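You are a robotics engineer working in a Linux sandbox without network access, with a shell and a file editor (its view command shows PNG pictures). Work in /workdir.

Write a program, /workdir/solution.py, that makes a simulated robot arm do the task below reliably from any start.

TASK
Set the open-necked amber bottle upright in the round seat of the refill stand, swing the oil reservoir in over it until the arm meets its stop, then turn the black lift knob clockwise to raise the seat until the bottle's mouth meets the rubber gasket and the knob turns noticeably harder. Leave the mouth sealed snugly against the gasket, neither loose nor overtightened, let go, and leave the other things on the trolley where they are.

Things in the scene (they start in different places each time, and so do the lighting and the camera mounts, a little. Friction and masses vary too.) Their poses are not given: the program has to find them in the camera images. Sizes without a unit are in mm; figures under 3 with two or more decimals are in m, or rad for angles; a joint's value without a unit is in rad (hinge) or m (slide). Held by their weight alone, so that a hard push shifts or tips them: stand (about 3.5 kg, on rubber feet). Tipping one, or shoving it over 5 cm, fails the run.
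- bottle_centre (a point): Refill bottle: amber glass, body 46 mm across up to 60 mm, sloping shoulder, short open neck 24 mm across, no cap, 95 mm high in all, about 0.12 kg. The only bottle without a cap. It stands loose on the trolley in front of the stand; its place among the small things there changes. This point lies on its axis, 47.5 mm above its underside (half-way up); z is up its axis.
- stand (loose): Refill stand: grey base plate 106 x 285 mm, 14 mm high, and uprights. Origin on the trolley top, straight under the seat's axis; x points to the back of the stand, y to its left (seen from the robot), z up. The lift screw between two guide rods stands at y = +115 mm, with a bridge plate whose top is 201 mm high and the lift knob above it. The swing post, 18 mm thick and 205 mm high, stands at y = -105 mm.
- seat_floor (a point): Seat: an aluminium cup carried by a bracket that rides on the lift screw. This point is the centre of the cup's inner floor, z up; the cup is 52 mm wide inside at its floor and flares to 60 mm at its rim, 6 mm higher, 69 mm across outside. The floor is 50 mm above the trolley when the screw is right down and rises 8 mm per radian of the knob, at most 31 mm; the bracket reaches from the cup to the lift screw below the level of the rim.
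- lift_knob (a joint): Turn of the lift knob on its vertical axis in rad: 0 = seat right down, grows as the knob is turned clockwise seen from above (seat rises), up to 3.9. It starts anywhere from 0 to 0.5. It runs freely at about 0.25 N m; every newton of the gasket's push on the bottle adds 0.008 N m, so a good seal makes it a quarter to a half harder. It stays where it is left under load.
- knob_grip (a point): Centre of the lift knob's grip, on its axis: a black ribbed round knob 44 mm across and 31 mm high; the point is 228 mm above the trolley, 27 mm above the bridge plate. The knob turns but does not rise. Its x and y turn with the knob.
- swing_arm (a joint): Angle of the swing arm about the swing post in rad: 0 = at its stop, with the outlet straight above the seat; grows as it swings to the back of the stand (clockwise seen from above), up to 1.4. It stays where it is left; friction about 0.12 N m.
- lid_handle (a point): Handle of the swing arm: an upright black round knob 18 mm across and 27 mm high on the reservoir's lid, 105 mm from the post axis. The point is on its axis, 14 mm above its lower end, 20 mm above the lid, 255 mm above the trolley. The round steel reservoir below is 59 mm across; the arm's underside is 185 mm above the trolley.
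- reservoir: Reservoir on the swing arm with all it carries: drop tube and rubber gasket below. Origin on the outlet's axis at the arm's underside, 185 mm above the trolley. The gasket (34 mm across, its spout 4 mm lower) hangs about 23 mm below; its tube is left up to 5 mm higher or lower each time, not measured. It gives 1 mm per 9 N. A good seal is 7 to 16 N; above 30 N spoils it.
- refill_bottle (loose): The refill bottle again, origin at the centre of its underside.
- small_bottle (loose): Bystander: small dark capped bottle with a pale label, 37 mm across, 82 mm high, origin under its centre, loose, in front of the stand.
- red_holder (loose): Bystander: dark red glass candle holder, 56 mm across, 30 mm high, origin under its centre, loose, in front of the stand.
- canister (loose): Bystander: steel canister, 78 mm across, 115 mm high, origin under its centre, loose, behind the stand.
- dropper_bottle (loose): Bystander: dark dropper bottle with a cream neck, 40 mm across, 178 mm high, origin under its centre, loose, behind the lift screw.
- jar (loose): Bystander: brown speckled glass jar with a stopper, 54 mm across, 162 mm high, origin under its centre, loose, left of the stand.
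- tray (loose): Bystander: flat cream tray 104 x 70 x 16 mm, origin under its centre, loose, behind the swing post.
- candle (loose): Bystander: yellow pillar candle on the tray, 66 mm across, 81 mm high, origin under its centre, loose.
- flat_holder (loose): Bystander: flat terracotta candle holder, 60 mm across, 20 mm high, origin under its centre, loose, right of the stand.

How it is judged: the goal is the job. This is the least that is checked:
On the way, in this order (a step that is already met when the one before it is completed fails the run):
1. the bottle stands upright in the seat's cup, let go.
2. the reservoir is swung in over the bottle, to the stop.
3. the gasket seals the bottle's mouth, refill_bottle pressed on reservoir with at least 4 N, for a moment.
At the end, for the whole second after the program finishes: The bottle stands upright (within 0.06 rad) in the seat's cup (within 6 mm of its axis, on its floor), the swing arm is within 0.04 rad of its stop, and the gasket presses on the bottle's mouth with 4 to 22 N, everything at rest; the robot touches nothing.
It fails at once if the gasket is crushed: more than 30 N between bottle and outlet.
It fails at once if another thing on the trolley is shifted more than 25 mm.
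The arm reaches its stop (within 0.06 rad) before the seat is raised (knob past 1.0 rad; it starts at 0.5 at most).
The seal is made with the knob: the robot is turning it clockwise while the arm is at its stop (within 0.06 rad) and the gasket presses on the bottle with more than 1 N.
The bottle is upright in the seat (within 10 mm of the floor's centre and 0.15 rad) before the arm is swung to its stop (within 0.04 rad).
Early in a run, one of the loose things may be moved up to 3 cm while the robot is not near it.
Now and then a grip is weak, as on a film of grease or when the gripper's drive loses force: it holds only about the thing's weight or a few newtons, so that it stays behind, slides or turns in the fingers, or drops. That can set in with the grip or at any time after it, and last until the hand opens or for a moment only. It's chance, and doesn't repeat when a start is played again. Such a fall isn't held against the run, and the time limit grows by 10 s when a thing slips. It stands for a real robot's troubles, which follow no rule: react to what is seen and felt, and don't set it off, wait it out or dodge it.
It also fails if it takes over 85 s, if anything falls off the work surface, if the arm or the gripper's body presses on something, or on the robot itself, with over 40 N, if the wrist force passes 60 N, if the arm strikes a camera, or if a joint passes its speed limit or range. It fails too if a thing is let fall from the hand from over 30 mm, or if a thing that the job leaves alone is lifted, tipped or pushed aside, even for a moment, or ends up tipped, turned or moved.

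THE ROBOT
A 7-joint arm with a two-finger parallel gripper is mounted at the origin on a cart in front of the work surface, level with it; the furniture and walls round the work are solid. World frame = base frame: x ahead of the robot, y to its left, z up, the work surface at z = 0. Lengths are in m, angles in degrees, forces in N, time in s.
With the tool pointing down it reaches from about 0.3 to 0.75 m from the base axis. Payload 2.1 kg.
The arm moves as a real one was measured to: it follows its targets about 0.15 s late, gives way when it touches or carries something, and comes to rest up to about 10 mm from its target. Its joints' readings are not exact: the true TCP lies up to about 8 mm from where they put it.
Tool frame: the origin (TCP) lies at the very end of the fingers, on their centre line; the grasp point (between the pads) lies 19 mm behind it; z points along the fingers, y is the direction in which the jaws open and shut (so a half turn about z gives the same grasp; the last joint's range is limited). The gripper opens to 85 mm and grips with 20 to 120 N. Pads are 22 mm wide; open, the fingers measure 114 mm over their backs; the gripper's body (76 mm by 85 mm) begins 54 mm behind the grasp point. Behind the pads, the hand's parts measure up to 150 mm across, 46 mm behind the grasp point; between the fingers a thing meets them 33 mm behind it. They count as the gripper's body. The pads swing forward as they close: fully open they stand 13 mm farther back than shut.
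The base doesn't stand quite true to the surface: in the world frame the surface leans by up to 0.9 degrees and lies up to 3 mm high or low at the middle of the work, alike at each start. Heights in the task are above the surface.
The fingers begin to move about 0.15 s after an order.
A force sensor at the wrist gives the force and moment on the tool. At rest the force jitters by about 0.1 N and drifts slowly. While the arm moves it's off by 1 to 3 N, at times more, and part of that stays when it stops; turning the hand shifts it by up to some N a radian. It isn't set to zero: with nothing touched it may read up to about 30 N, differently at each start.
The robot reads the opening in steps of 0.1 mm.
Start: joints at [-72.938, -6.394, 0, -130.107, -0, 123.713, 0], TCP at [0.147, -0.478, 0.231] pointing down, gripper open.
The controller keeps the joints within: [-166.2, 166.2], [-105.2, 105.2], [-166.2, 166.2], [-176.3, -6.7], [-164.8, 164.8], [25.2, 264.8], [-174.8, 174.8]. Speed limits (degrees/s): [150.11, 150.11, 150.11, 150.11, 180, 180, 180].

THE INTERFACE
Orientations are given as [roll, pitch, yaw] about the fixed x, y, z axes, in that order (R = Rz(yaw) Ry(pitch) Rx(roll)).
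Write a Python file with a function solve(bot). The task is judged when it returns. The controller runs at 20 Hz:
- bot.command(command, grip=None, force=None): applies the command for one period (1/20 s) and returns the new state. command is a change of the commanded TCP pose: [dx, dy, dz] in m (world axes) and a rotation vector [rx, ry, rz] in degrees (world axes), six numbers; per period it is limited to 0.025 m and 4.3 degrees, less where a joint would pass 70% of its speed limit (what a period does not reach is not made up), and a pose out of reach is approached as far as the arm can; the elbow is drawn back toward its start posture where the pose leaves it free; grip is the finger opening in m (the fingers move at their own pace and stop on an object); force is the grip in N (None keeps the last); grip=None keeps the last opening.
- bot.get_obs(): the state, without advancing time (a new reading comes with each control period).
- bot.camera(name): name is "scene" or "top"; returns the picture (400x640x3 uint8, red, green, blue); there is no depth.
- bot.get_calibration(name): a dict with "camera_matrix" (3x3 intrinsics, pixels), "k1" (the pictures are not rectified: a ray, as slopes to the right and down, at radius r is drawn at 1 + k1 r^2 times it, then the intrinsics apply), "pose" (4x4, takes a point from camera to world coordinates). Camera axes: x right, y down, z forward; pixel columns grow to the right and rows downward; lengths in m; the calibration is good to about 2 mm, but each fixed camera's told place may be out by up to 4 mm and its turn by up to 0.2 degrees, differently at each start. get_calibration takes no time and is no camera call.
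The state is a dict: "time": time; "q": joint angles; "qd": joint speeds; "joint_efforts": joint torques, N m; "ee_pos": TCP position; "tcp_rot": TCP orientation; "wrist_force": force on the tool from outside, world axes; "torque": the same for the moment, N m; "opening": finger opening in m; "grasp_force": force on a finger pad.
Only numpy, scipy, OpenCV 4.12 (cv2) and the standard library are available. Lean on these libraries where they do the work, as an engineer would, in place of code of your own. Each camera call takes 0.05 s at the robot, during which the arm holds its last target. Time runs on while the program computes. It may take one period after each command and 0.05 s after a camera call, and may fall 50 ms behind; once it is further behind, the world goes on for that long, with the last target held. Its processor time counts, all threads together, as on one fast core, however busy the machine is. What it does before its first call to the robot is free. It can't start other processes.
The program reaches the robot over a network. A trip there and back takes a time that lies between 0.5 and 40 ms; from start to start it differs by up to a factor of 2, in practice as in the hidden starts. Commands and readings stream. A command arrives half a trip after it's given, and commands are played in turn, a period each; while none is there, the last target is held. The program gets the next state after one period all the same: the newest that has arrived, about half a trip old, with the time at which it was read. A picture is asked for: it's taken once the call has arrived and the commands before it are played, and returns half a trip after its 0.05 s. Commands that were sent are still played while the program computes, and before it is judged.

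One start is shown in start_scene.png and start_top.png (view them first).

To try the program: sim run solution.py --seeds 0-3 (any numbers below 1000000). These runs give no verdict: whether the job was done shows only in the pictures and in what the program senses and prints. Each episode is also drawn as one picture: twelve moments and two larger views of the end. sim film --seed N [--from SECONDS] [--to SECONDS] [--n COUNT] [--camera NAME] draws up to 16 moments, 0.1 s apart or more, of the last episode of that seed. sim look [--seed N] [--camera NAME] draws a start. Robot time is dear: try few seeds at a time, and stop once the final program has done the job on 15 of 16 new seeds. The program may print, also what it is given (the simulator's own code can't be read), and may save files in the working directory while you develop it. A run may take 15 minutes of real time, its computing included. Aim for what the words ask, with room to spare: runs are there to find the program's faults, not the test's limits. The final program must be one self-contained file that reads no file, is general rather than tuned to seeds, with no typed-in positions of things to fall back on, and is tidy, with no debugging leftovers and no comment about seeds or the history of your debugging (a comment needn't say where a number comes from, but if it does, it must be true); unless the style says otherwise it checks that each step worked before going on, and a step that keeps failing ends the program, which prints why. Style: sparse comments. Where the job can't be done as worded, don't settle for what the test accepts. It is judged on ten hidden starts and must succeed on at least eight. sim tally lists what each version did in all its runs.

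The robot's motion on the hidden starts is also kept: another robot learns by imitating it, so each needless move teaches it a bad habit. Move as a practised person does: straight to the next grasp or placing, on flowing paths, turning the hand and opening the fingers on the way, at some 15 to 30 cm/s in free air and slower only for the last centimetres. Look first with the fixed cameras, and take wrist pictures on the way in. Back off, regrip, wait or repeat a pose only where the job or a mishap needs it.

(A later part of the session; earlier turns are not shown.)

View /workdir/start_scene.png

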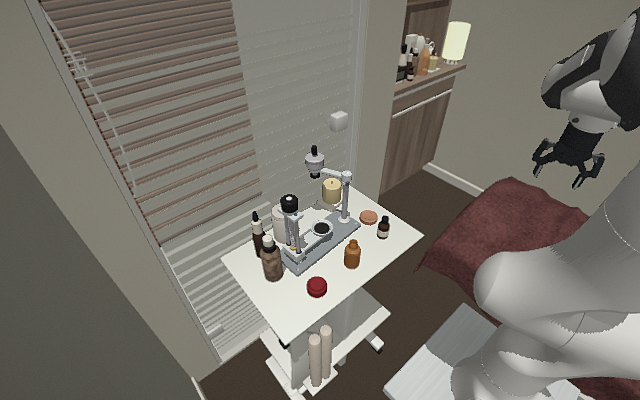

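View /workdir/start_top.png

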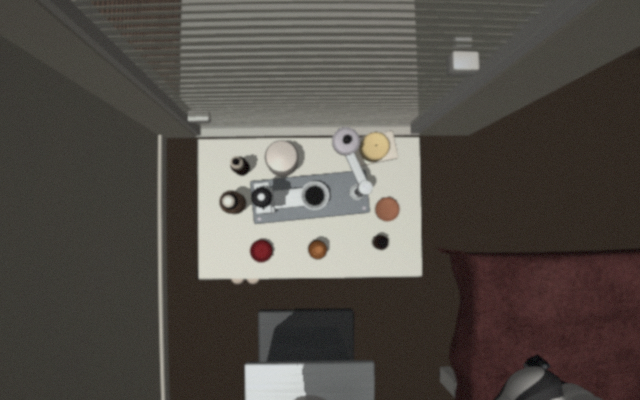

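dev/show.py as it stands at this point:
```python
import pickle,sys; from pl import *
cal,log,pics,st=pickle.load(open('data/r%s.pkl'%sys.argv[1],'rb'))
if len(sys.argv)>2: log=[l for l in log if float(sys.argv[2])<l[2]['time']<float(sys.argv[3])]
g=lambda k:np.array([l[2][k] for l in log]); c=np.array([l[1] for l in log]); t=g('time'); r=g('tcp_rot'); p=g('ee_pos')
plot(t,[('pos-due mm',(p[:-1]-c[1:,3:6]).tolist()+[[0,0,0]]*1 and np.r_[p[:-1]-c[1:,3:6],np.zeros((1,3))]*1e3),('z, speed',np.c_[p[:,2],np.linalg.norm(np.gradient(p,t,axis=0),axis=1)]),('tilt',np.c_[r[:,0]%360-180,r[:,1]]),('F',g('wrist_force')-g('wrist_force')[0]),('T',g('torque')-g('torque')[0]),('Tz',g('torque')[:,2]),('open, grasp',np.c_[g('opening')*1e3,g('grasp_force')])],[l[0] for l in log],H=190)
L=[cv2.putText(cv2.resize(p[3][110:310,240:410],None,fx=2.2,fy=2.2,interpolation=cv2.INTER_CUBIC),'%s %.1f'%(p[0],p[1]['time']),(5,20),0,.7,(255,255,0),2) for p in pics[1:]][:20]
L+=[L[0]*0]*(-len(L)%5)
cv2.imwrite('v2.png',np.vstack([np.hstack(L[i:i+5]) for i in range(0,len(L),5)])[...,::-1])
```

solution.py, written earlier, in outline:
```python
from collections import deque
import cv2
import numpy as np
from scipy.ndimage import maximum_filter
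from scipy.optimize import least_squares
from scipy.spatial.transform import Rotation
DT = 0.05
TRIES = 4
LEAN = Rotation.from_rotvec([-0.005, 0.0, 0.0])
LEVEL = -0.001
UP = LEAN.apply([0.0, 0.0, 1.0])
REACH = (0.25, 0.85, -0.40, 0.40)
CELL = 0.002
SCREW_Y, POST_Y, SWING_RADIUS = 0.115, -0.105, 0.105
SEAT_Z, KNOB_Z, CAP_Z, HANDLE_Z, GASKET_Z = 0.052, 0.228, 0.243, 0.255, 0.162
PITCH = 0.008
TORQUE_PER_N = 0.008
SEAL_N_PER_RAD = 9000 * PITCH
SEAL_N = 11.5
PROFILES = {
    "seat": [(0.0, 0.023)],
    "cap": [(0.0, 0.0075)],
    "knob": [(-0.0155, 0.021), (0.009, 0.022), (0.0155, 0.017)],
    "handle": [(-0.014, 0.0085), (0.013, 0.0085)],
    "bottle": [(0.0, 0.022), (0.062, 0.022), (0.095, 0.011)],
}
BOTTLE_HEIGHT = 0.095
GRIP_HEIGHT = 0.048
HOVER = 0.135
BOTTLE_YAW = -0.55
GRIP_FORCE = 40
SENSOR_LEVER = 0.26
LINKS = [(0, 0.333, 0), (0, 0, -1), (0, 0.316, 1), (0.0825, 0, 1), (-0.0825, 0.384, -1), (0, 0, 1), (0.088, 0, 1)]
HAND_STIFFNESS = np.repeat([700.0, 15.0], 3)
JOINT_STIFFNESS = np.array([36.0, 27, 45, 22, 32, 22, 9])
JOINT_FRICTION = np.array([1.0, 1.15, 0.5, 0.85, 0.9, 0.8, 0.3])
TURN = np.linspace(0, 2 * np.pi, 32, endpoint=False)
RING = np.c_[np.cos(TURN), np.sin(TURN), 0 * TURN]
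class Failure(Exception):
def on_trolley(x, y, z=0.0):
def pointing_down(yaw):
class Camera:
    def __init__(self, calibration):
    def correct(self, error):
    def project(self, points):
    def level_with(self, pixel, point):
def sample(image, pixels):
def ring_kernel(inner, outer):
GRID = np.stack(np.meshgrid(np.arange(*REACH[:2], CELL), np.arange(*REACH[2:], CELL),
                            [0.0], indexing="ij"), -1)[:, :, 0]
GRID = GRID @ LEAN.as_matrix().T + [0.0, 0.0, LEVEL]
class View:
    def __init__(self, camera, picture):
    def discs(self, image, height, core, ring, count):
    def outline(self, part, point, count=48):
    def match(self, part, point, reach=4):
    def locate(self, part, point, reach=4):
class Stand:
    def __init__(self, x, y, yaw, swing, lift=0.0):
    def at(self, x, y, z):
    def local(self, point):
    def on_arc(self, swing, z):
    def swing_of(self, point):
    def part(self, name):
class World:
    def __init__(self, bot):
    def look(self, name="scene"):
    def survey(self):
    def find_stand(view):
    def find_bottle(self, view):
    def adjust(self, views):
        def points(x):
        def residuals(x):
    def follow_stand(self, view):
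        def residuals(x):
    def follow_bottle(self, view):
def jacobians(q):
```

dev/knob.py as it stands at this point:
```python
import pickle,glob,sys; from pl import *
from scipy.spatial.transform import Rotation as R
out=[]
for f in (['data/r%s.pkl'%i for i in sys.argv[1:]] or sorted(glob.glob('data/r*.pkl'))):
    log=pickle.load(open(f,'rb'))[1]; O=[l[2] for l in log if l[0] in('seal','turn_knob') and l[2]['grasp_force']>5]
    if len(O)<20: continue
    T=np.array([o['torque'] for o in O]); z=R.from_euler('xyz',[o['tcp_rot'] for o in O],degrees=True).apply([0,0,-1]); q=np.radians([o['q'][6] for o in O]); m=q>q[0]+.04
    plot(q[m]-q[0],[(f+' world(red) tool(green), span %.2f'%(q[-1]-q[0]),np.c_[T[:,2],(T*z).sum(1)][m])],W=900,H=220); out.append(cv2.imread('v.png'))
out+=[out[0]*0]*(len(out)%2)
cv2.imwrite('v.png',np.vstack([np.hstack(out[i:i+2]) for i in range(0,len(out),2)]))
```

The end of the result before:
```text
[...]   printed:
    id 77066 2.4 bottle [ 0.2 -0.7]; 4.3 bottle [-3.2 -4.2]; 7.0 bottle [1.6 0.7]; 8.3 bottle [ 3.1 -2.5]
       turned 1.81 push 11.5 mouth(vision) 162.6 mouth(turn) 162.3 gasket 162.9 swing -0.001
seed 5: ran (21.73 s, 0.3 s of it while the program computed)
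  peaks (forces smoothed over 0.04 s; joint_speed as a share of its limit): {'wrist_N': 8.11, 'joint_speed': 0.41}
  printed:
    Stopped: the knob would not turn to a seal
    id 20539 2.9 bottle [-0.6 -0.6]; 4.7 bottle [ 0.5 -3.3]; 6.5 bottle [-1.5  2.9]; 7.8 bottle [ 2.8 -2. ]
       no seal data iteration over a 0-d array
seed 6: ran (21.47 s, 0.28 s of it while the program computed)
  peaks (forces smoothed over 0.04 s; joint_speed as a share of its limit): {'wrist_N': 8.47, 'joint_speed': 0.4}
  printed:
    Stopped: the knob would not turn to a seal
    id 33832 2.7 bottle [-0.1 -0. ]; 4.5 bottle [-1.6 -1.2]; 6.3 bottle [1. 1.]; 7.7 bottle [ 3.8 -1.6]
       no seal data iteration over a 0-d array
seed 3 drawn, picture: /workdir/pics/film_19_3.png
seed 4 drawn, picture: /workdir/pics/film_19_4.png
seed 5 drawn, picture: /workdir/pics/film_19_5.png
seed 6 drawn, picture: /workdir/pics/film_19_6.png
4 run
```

```bash
cd /workdir; python3 dev/show.py 33832; cp v.png v3.png; python3 dev/show.py 20539
```

View /workdir/v.png

View /workdir/v3.png

View /workdir/v2.png

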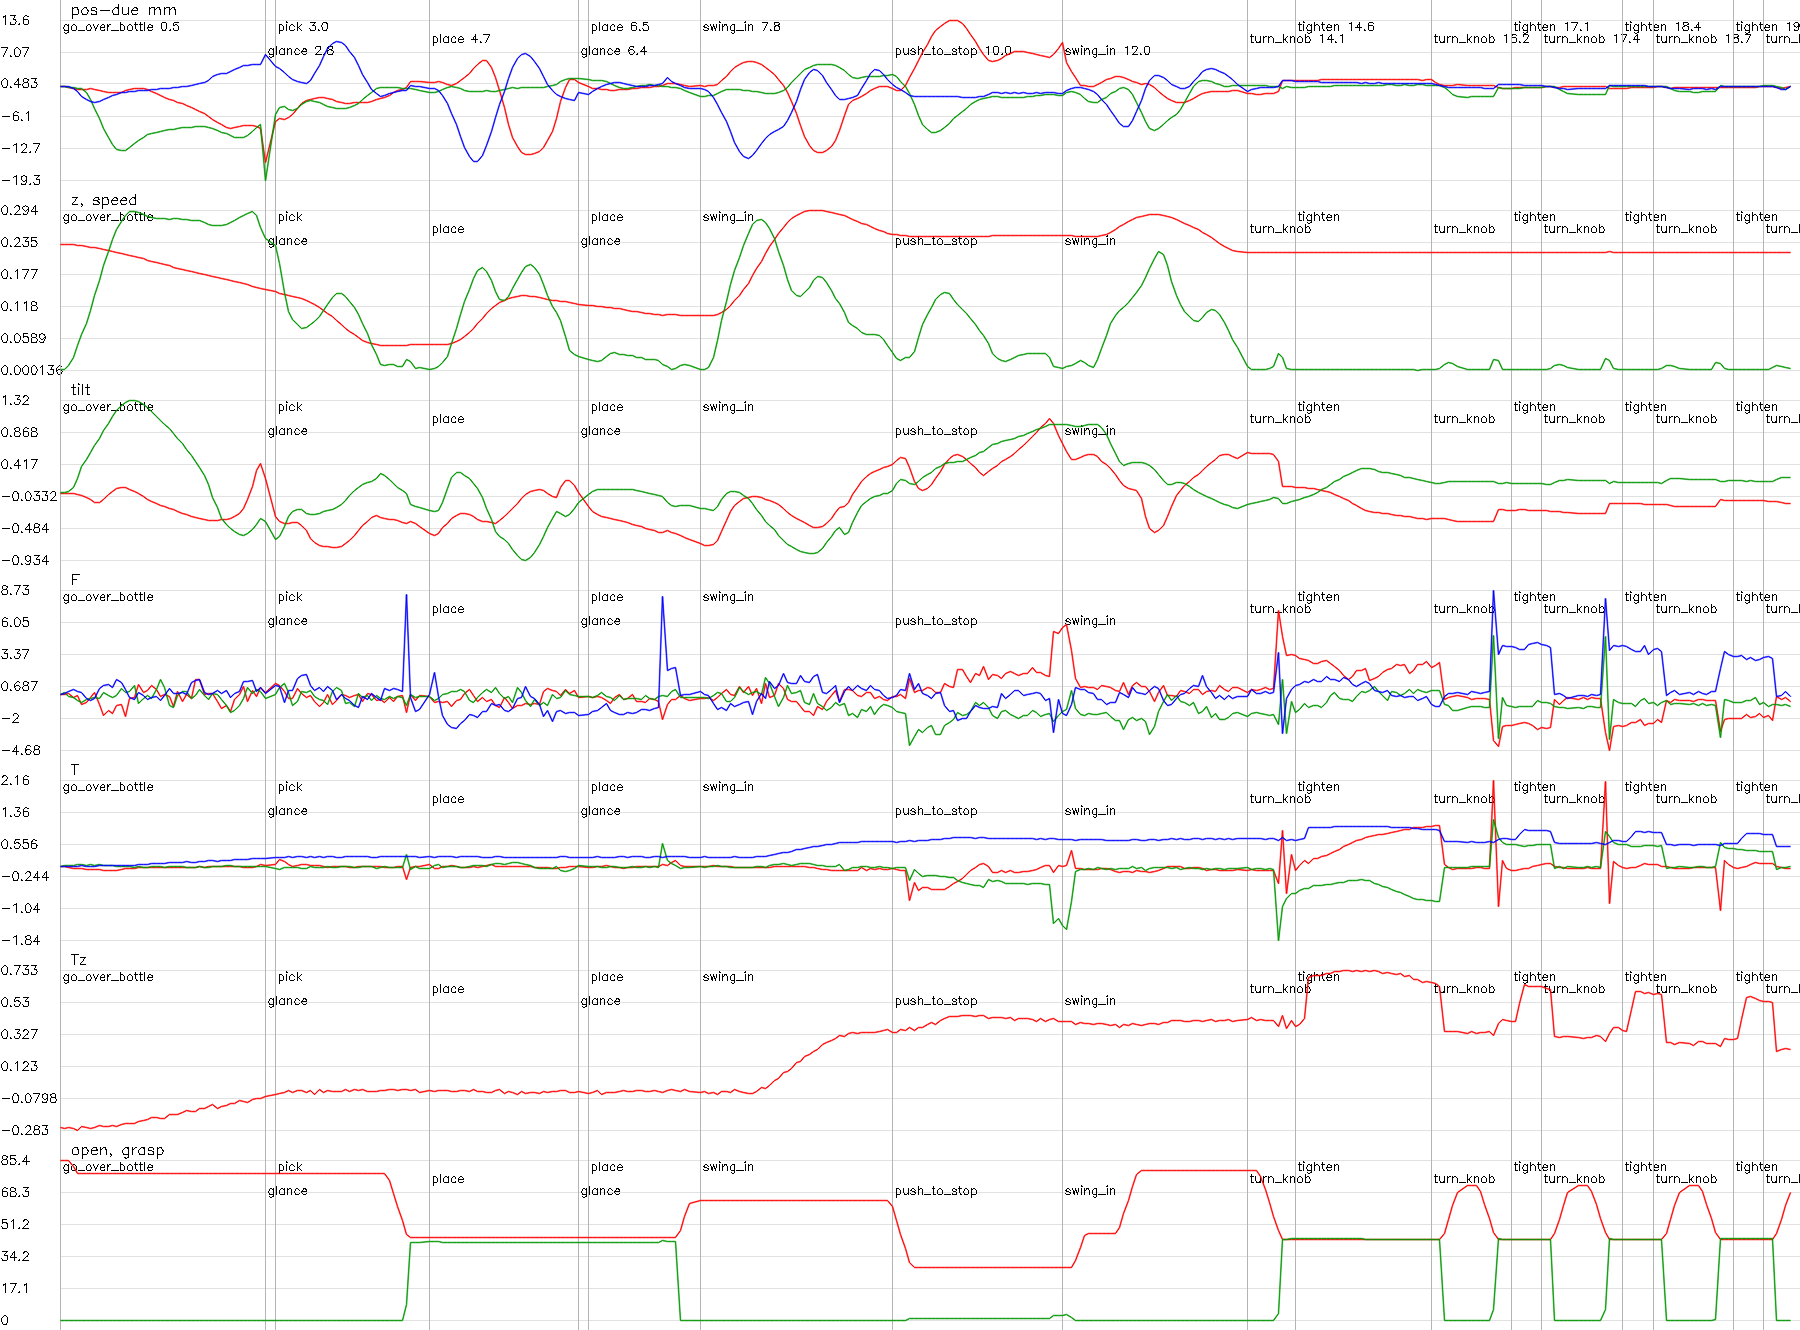

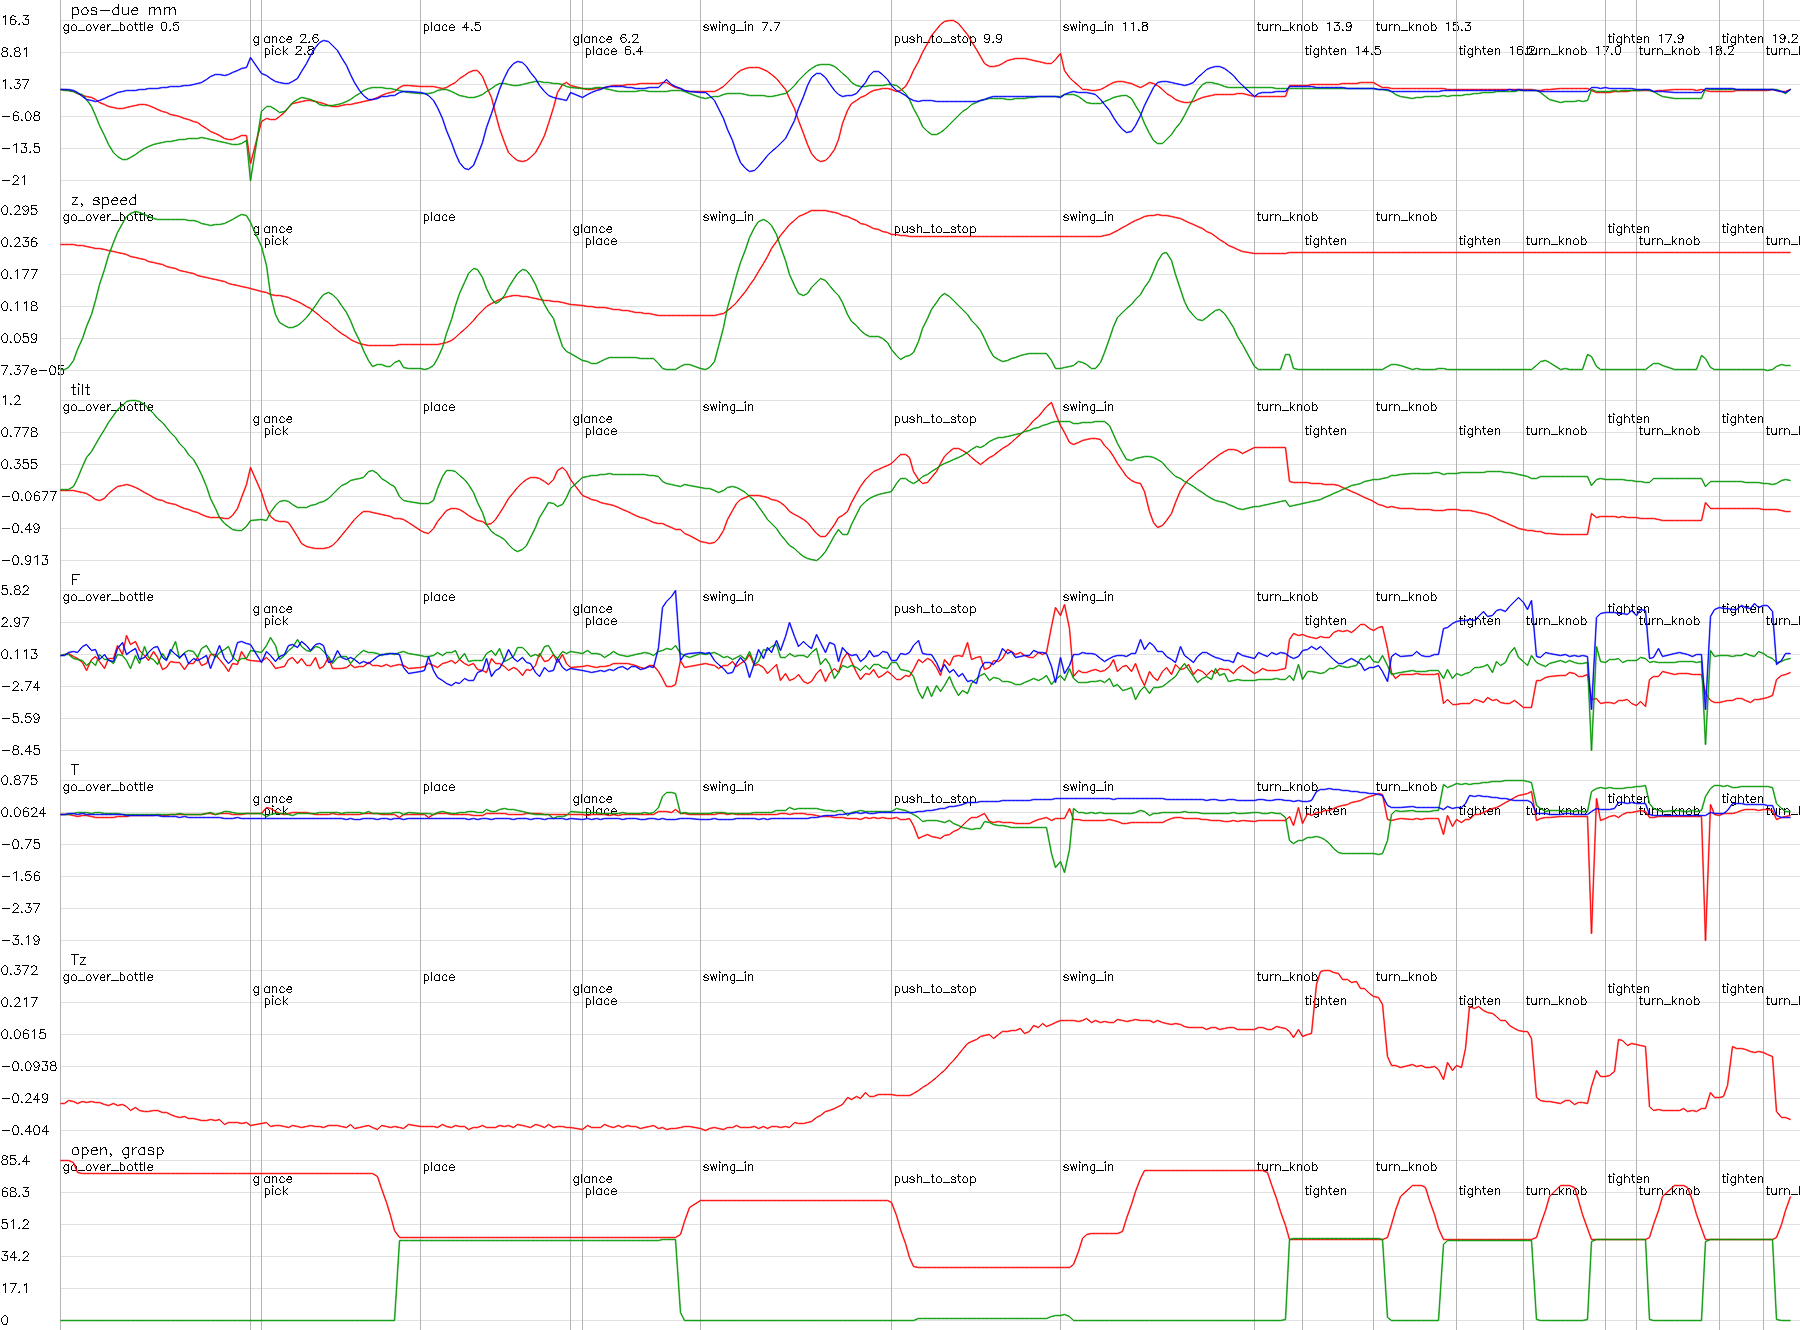

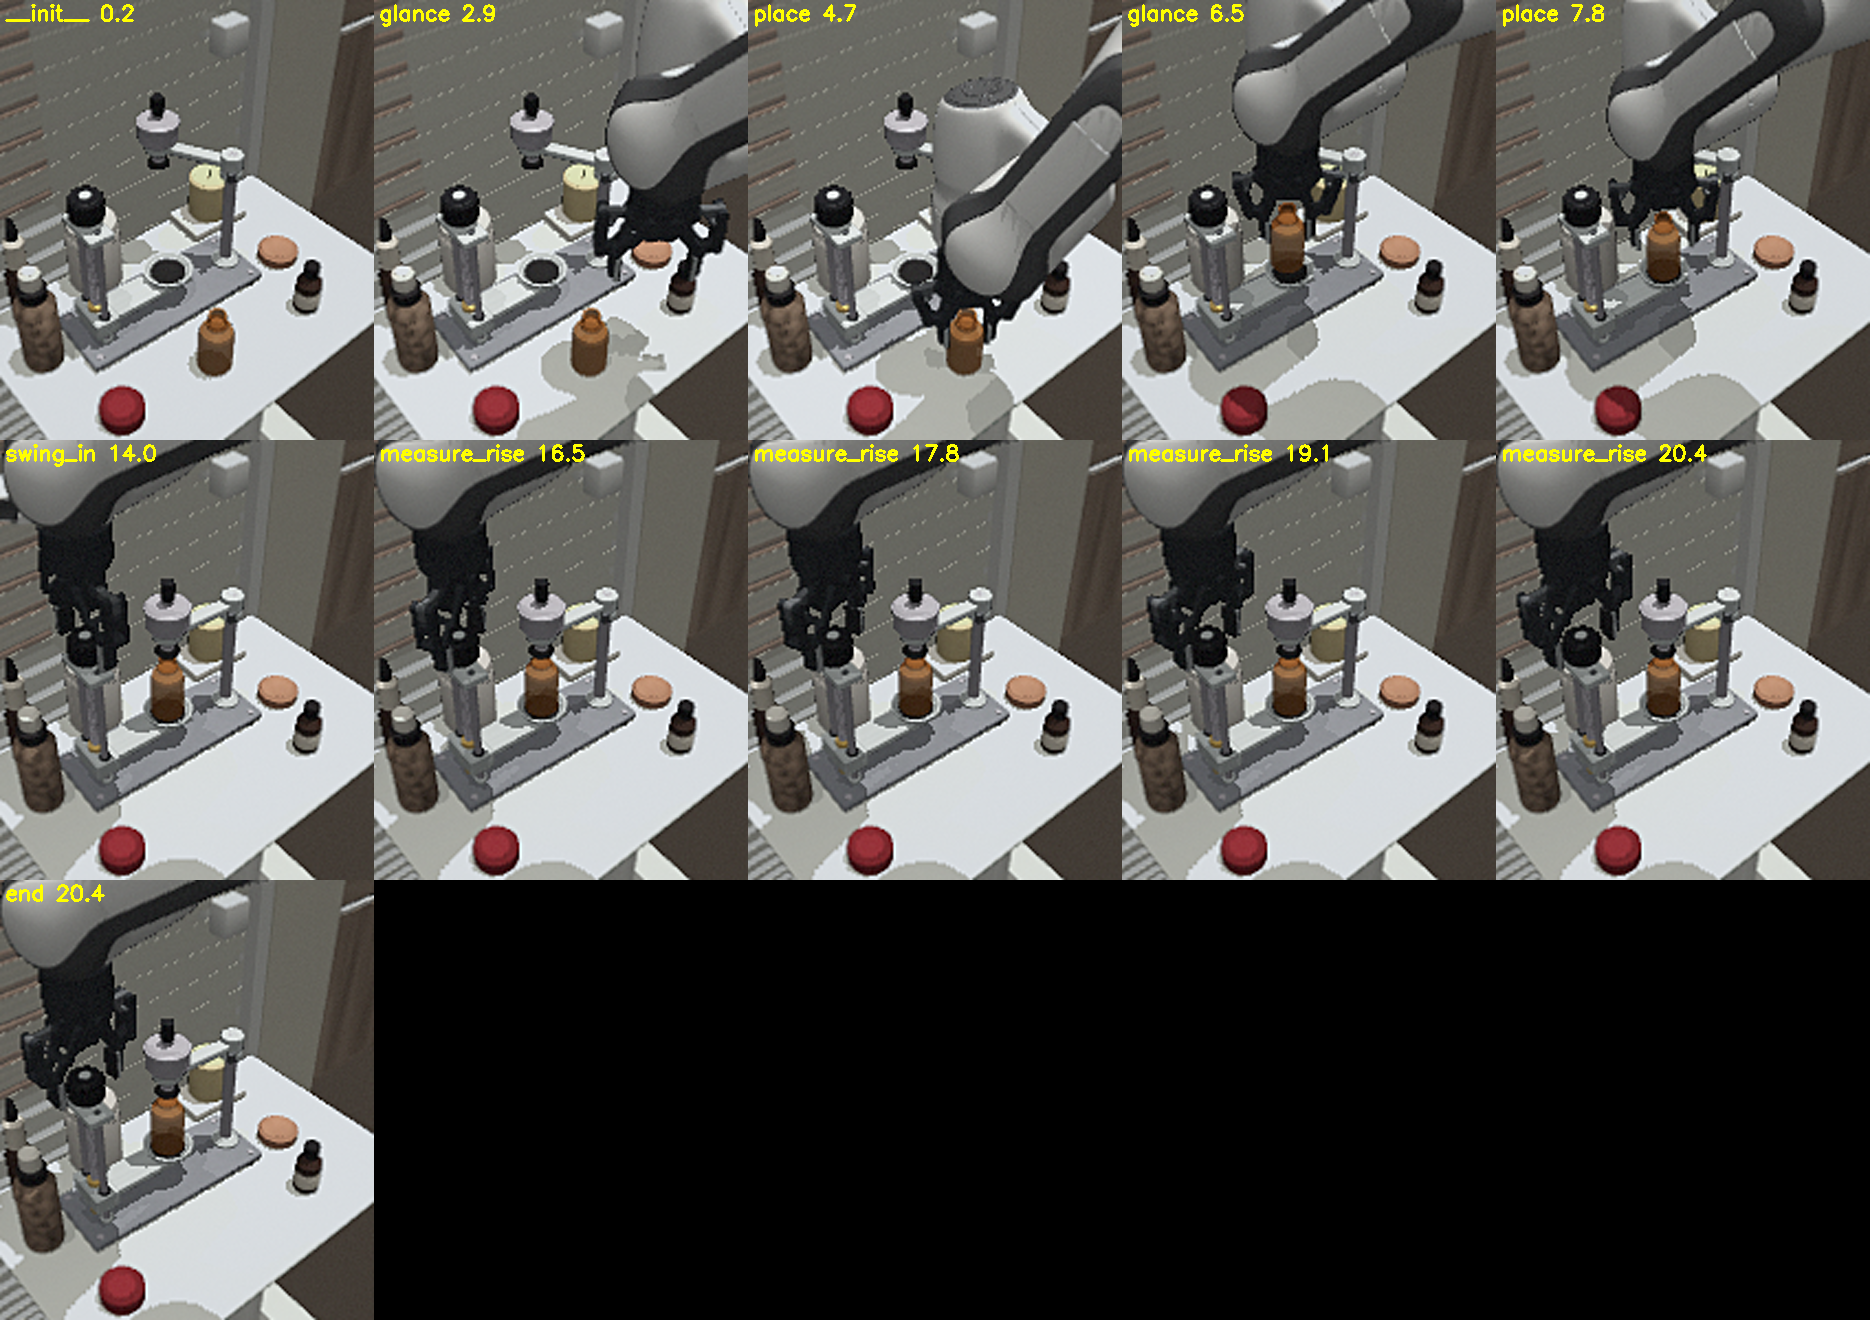

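```bash
cd /workdir; cat > dev/bias.py <<'E'
import pickle,glob,sys,cv2,numpy as np
out=[]
for f in sorted(glob.glob('data/r*.pkl'))[:12]:
    log=pickle.load(open(f,'rb'))[1]; O=[l[2] for l in log]; tag=np.array([l[0] for l in log])
    T=np.array([o['torque'] for o in O]); y=np.radians([o['tcp_rot'][2] for o in O]); kn=tag=='tighten'; fr=np.arange(len(O))<np.argmax(tag=='turn_knob')
    im=np.full((330,900,3),255,np.uint8); lo,hi=T[:,2].min()-.02,T[:,2].max()+.02
    P=lambda a,b:(int(450+a*240),int(330-(b-lo)/(hi-lo)*330))
    for a,b,k in zip(y,T[:,2],kn): cv2.circle(im,P(a,b),2,(0,0,255) if k else (255,0,0),-1)
    B=lambda y:np.c_[y*0+1,np.cos(y),np.sin(y)]
    c=np.linalg.lstsq(B(y[fr]),T[fr,2])[0]; g=np.arange(-1.8,1.8,.02)
    for a,b in zip(g,B(g)@c): cv2.circle(im,P(a,b),1,(0,150,0),-1)
    for a,b in zip(y[kn],T[kn,2]-B(y[kn])@c): cv2.circle(im,P(a,b-.3+(lo+hi)/2),2,(0,0,0),-1)
    cv2.putText(im,'%s span %.2f res %.4f'%(f,hi-lo,(T[fr,2]-B(y[fr])@c).std()),(5,15),0,.5,(0,0,0)); out.append(im)
out+=[out[0]*0]*(len(out)%2)
cv2.imwrite('v.png',np.vstack([np.hstack(out[i:i+2]) for i in range(0,len(out),2)]))
E
python3 dev/bias.py
```

View /workdir/v.png

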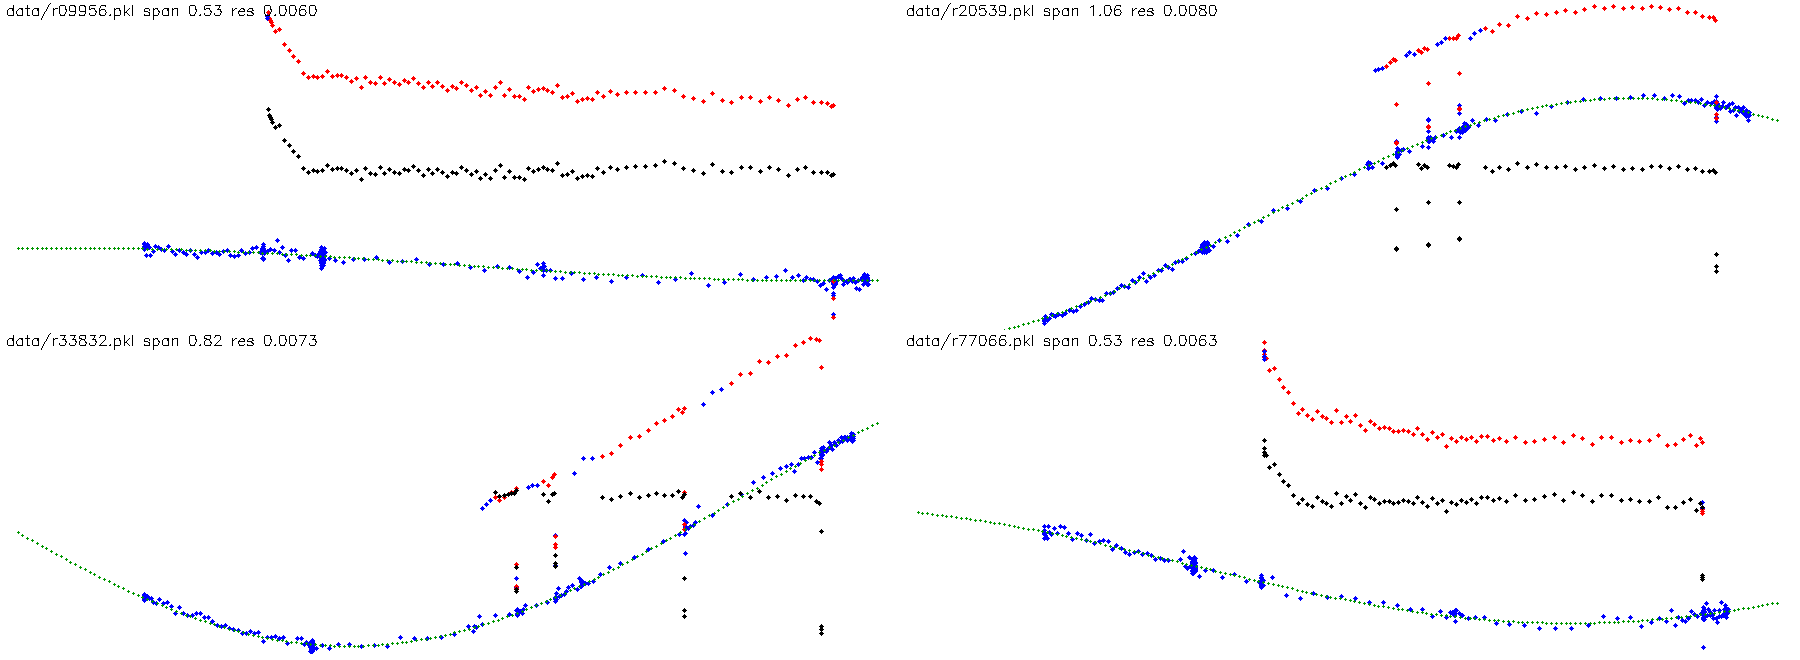

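```bash
cd /workdir; cat > dev/seatchk.py <<'E'
import sys; sys.path.insert(0,'/workdir'); from solution import *; import pickle,glob
np.set_printoptions(suppress=True,precision=1)
class B:
    def __init__(s,cal,pics): s.cal=cal; s.p=list(pics)
    def camera(s,n): return s.p.pop(0)[3]
    def get_calibration(s,n): return s.cal[n]
rows=[]
for f in sorted(glob.glob('data/r*.pkl'))[:int(sys.argv[1])]:
    cal,log,pics,st=pickle.load(open(f,'rb')); w=World(B(cal,pics)); w.survey(); cam=w.cameras['scene']; seat=w.stand.part('seat')
    P=[l[2] for l in log if l[0]=='place' and l[2]['grasp_force']>10]; d=P[-1]['ee_pos']-P[0]['ee_pos']
    i=[k for k,p in enumerate(pics) if p[0]=='place']; row=[]
    b=View(cam,pics[i[0]][3]).locate('bottle',w.bottle,14)
    print(f,'kinematic bottle - seat',(b+d-seat)*1e3,'lift',round(w.stand.lift*1e3,1))
    for k,pt in ((1,w.bottle),(1,None),(i[0],b),(i[-1]-1,b+pics[i[-1]-1][1]['ee_pos']-P[0]['ee_pos']),(i[-1],seat),(i[-1]+1,seat)):
        v=View(cam,pics[k][3]); part='bottle' if pt is not None else 'seat'; pt=seat if pt is None else pt
        e,n=v.outline(part,pt); c=cam.project(pt).astype(int); x0,y0=c[0]-14,c[1]-28
        im=cv2.resize(pics[k][3][y0:y0+40,x0:x0+28],None,fx=11,fy=11,interpolation=cv2.INTER_NEAREST)
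        for u in e: cv2.circle(im,tuple(((u-[x0,y0]+.5)*11).astype(int)),2,(0,255,0),-1)
        row.append(im); r=v.locate(part,pt,5); print('   ',r is not None and (r-pt)[:2]*1e3,end='')
    print(); rows.append(np.hstack(row))
cv2.imwrite('v.png',np.vstack(rows[:3])[...,::-1])
E
python3 dev/seatchk.py 4
```

View /workdir/v.png

```text
data/r09956.pkl kinematic bottle - seat [ 2.  -2.1  2.1] lift 0.2
    [ 0.2 -0.5]    [-0.  -0.1]    [0.1 0. ]    [0.5 2.2]    [ 3.5 -0. ]    [2.6 0.5]
data/r20539.pkl kinematic bottle - seat [ 2.3 -2.8  2.6] lift 0.1
    [-0.1 -0.5]    [ 0.1 -0. ]    [0.1 0.1]    [-0.2  2.3]    [ 2.8 -2. ]    [ 1.4 -0.9]
data/r33832.pkl kinematic bottle - seat [ 0.9 -1.2  2.2] lift 0.6
    [ 0.  -0.1]    [ 0.  -0.3]    [0.1 0.1]    [3.  0.3]    [ 3.8 -1.6]    [ 2.4 -0.6]
data/r77066.pkl kinematic bottle - seat [ 0.6 -1.7  1.4] lift 0.8
    [ 0.2 -0.5]    [ 0.2 -0.4]    [0.1 0.3]    [3.1 0.2]    [ 3.1 -2.5]    [ 1.8 -1.6]
```

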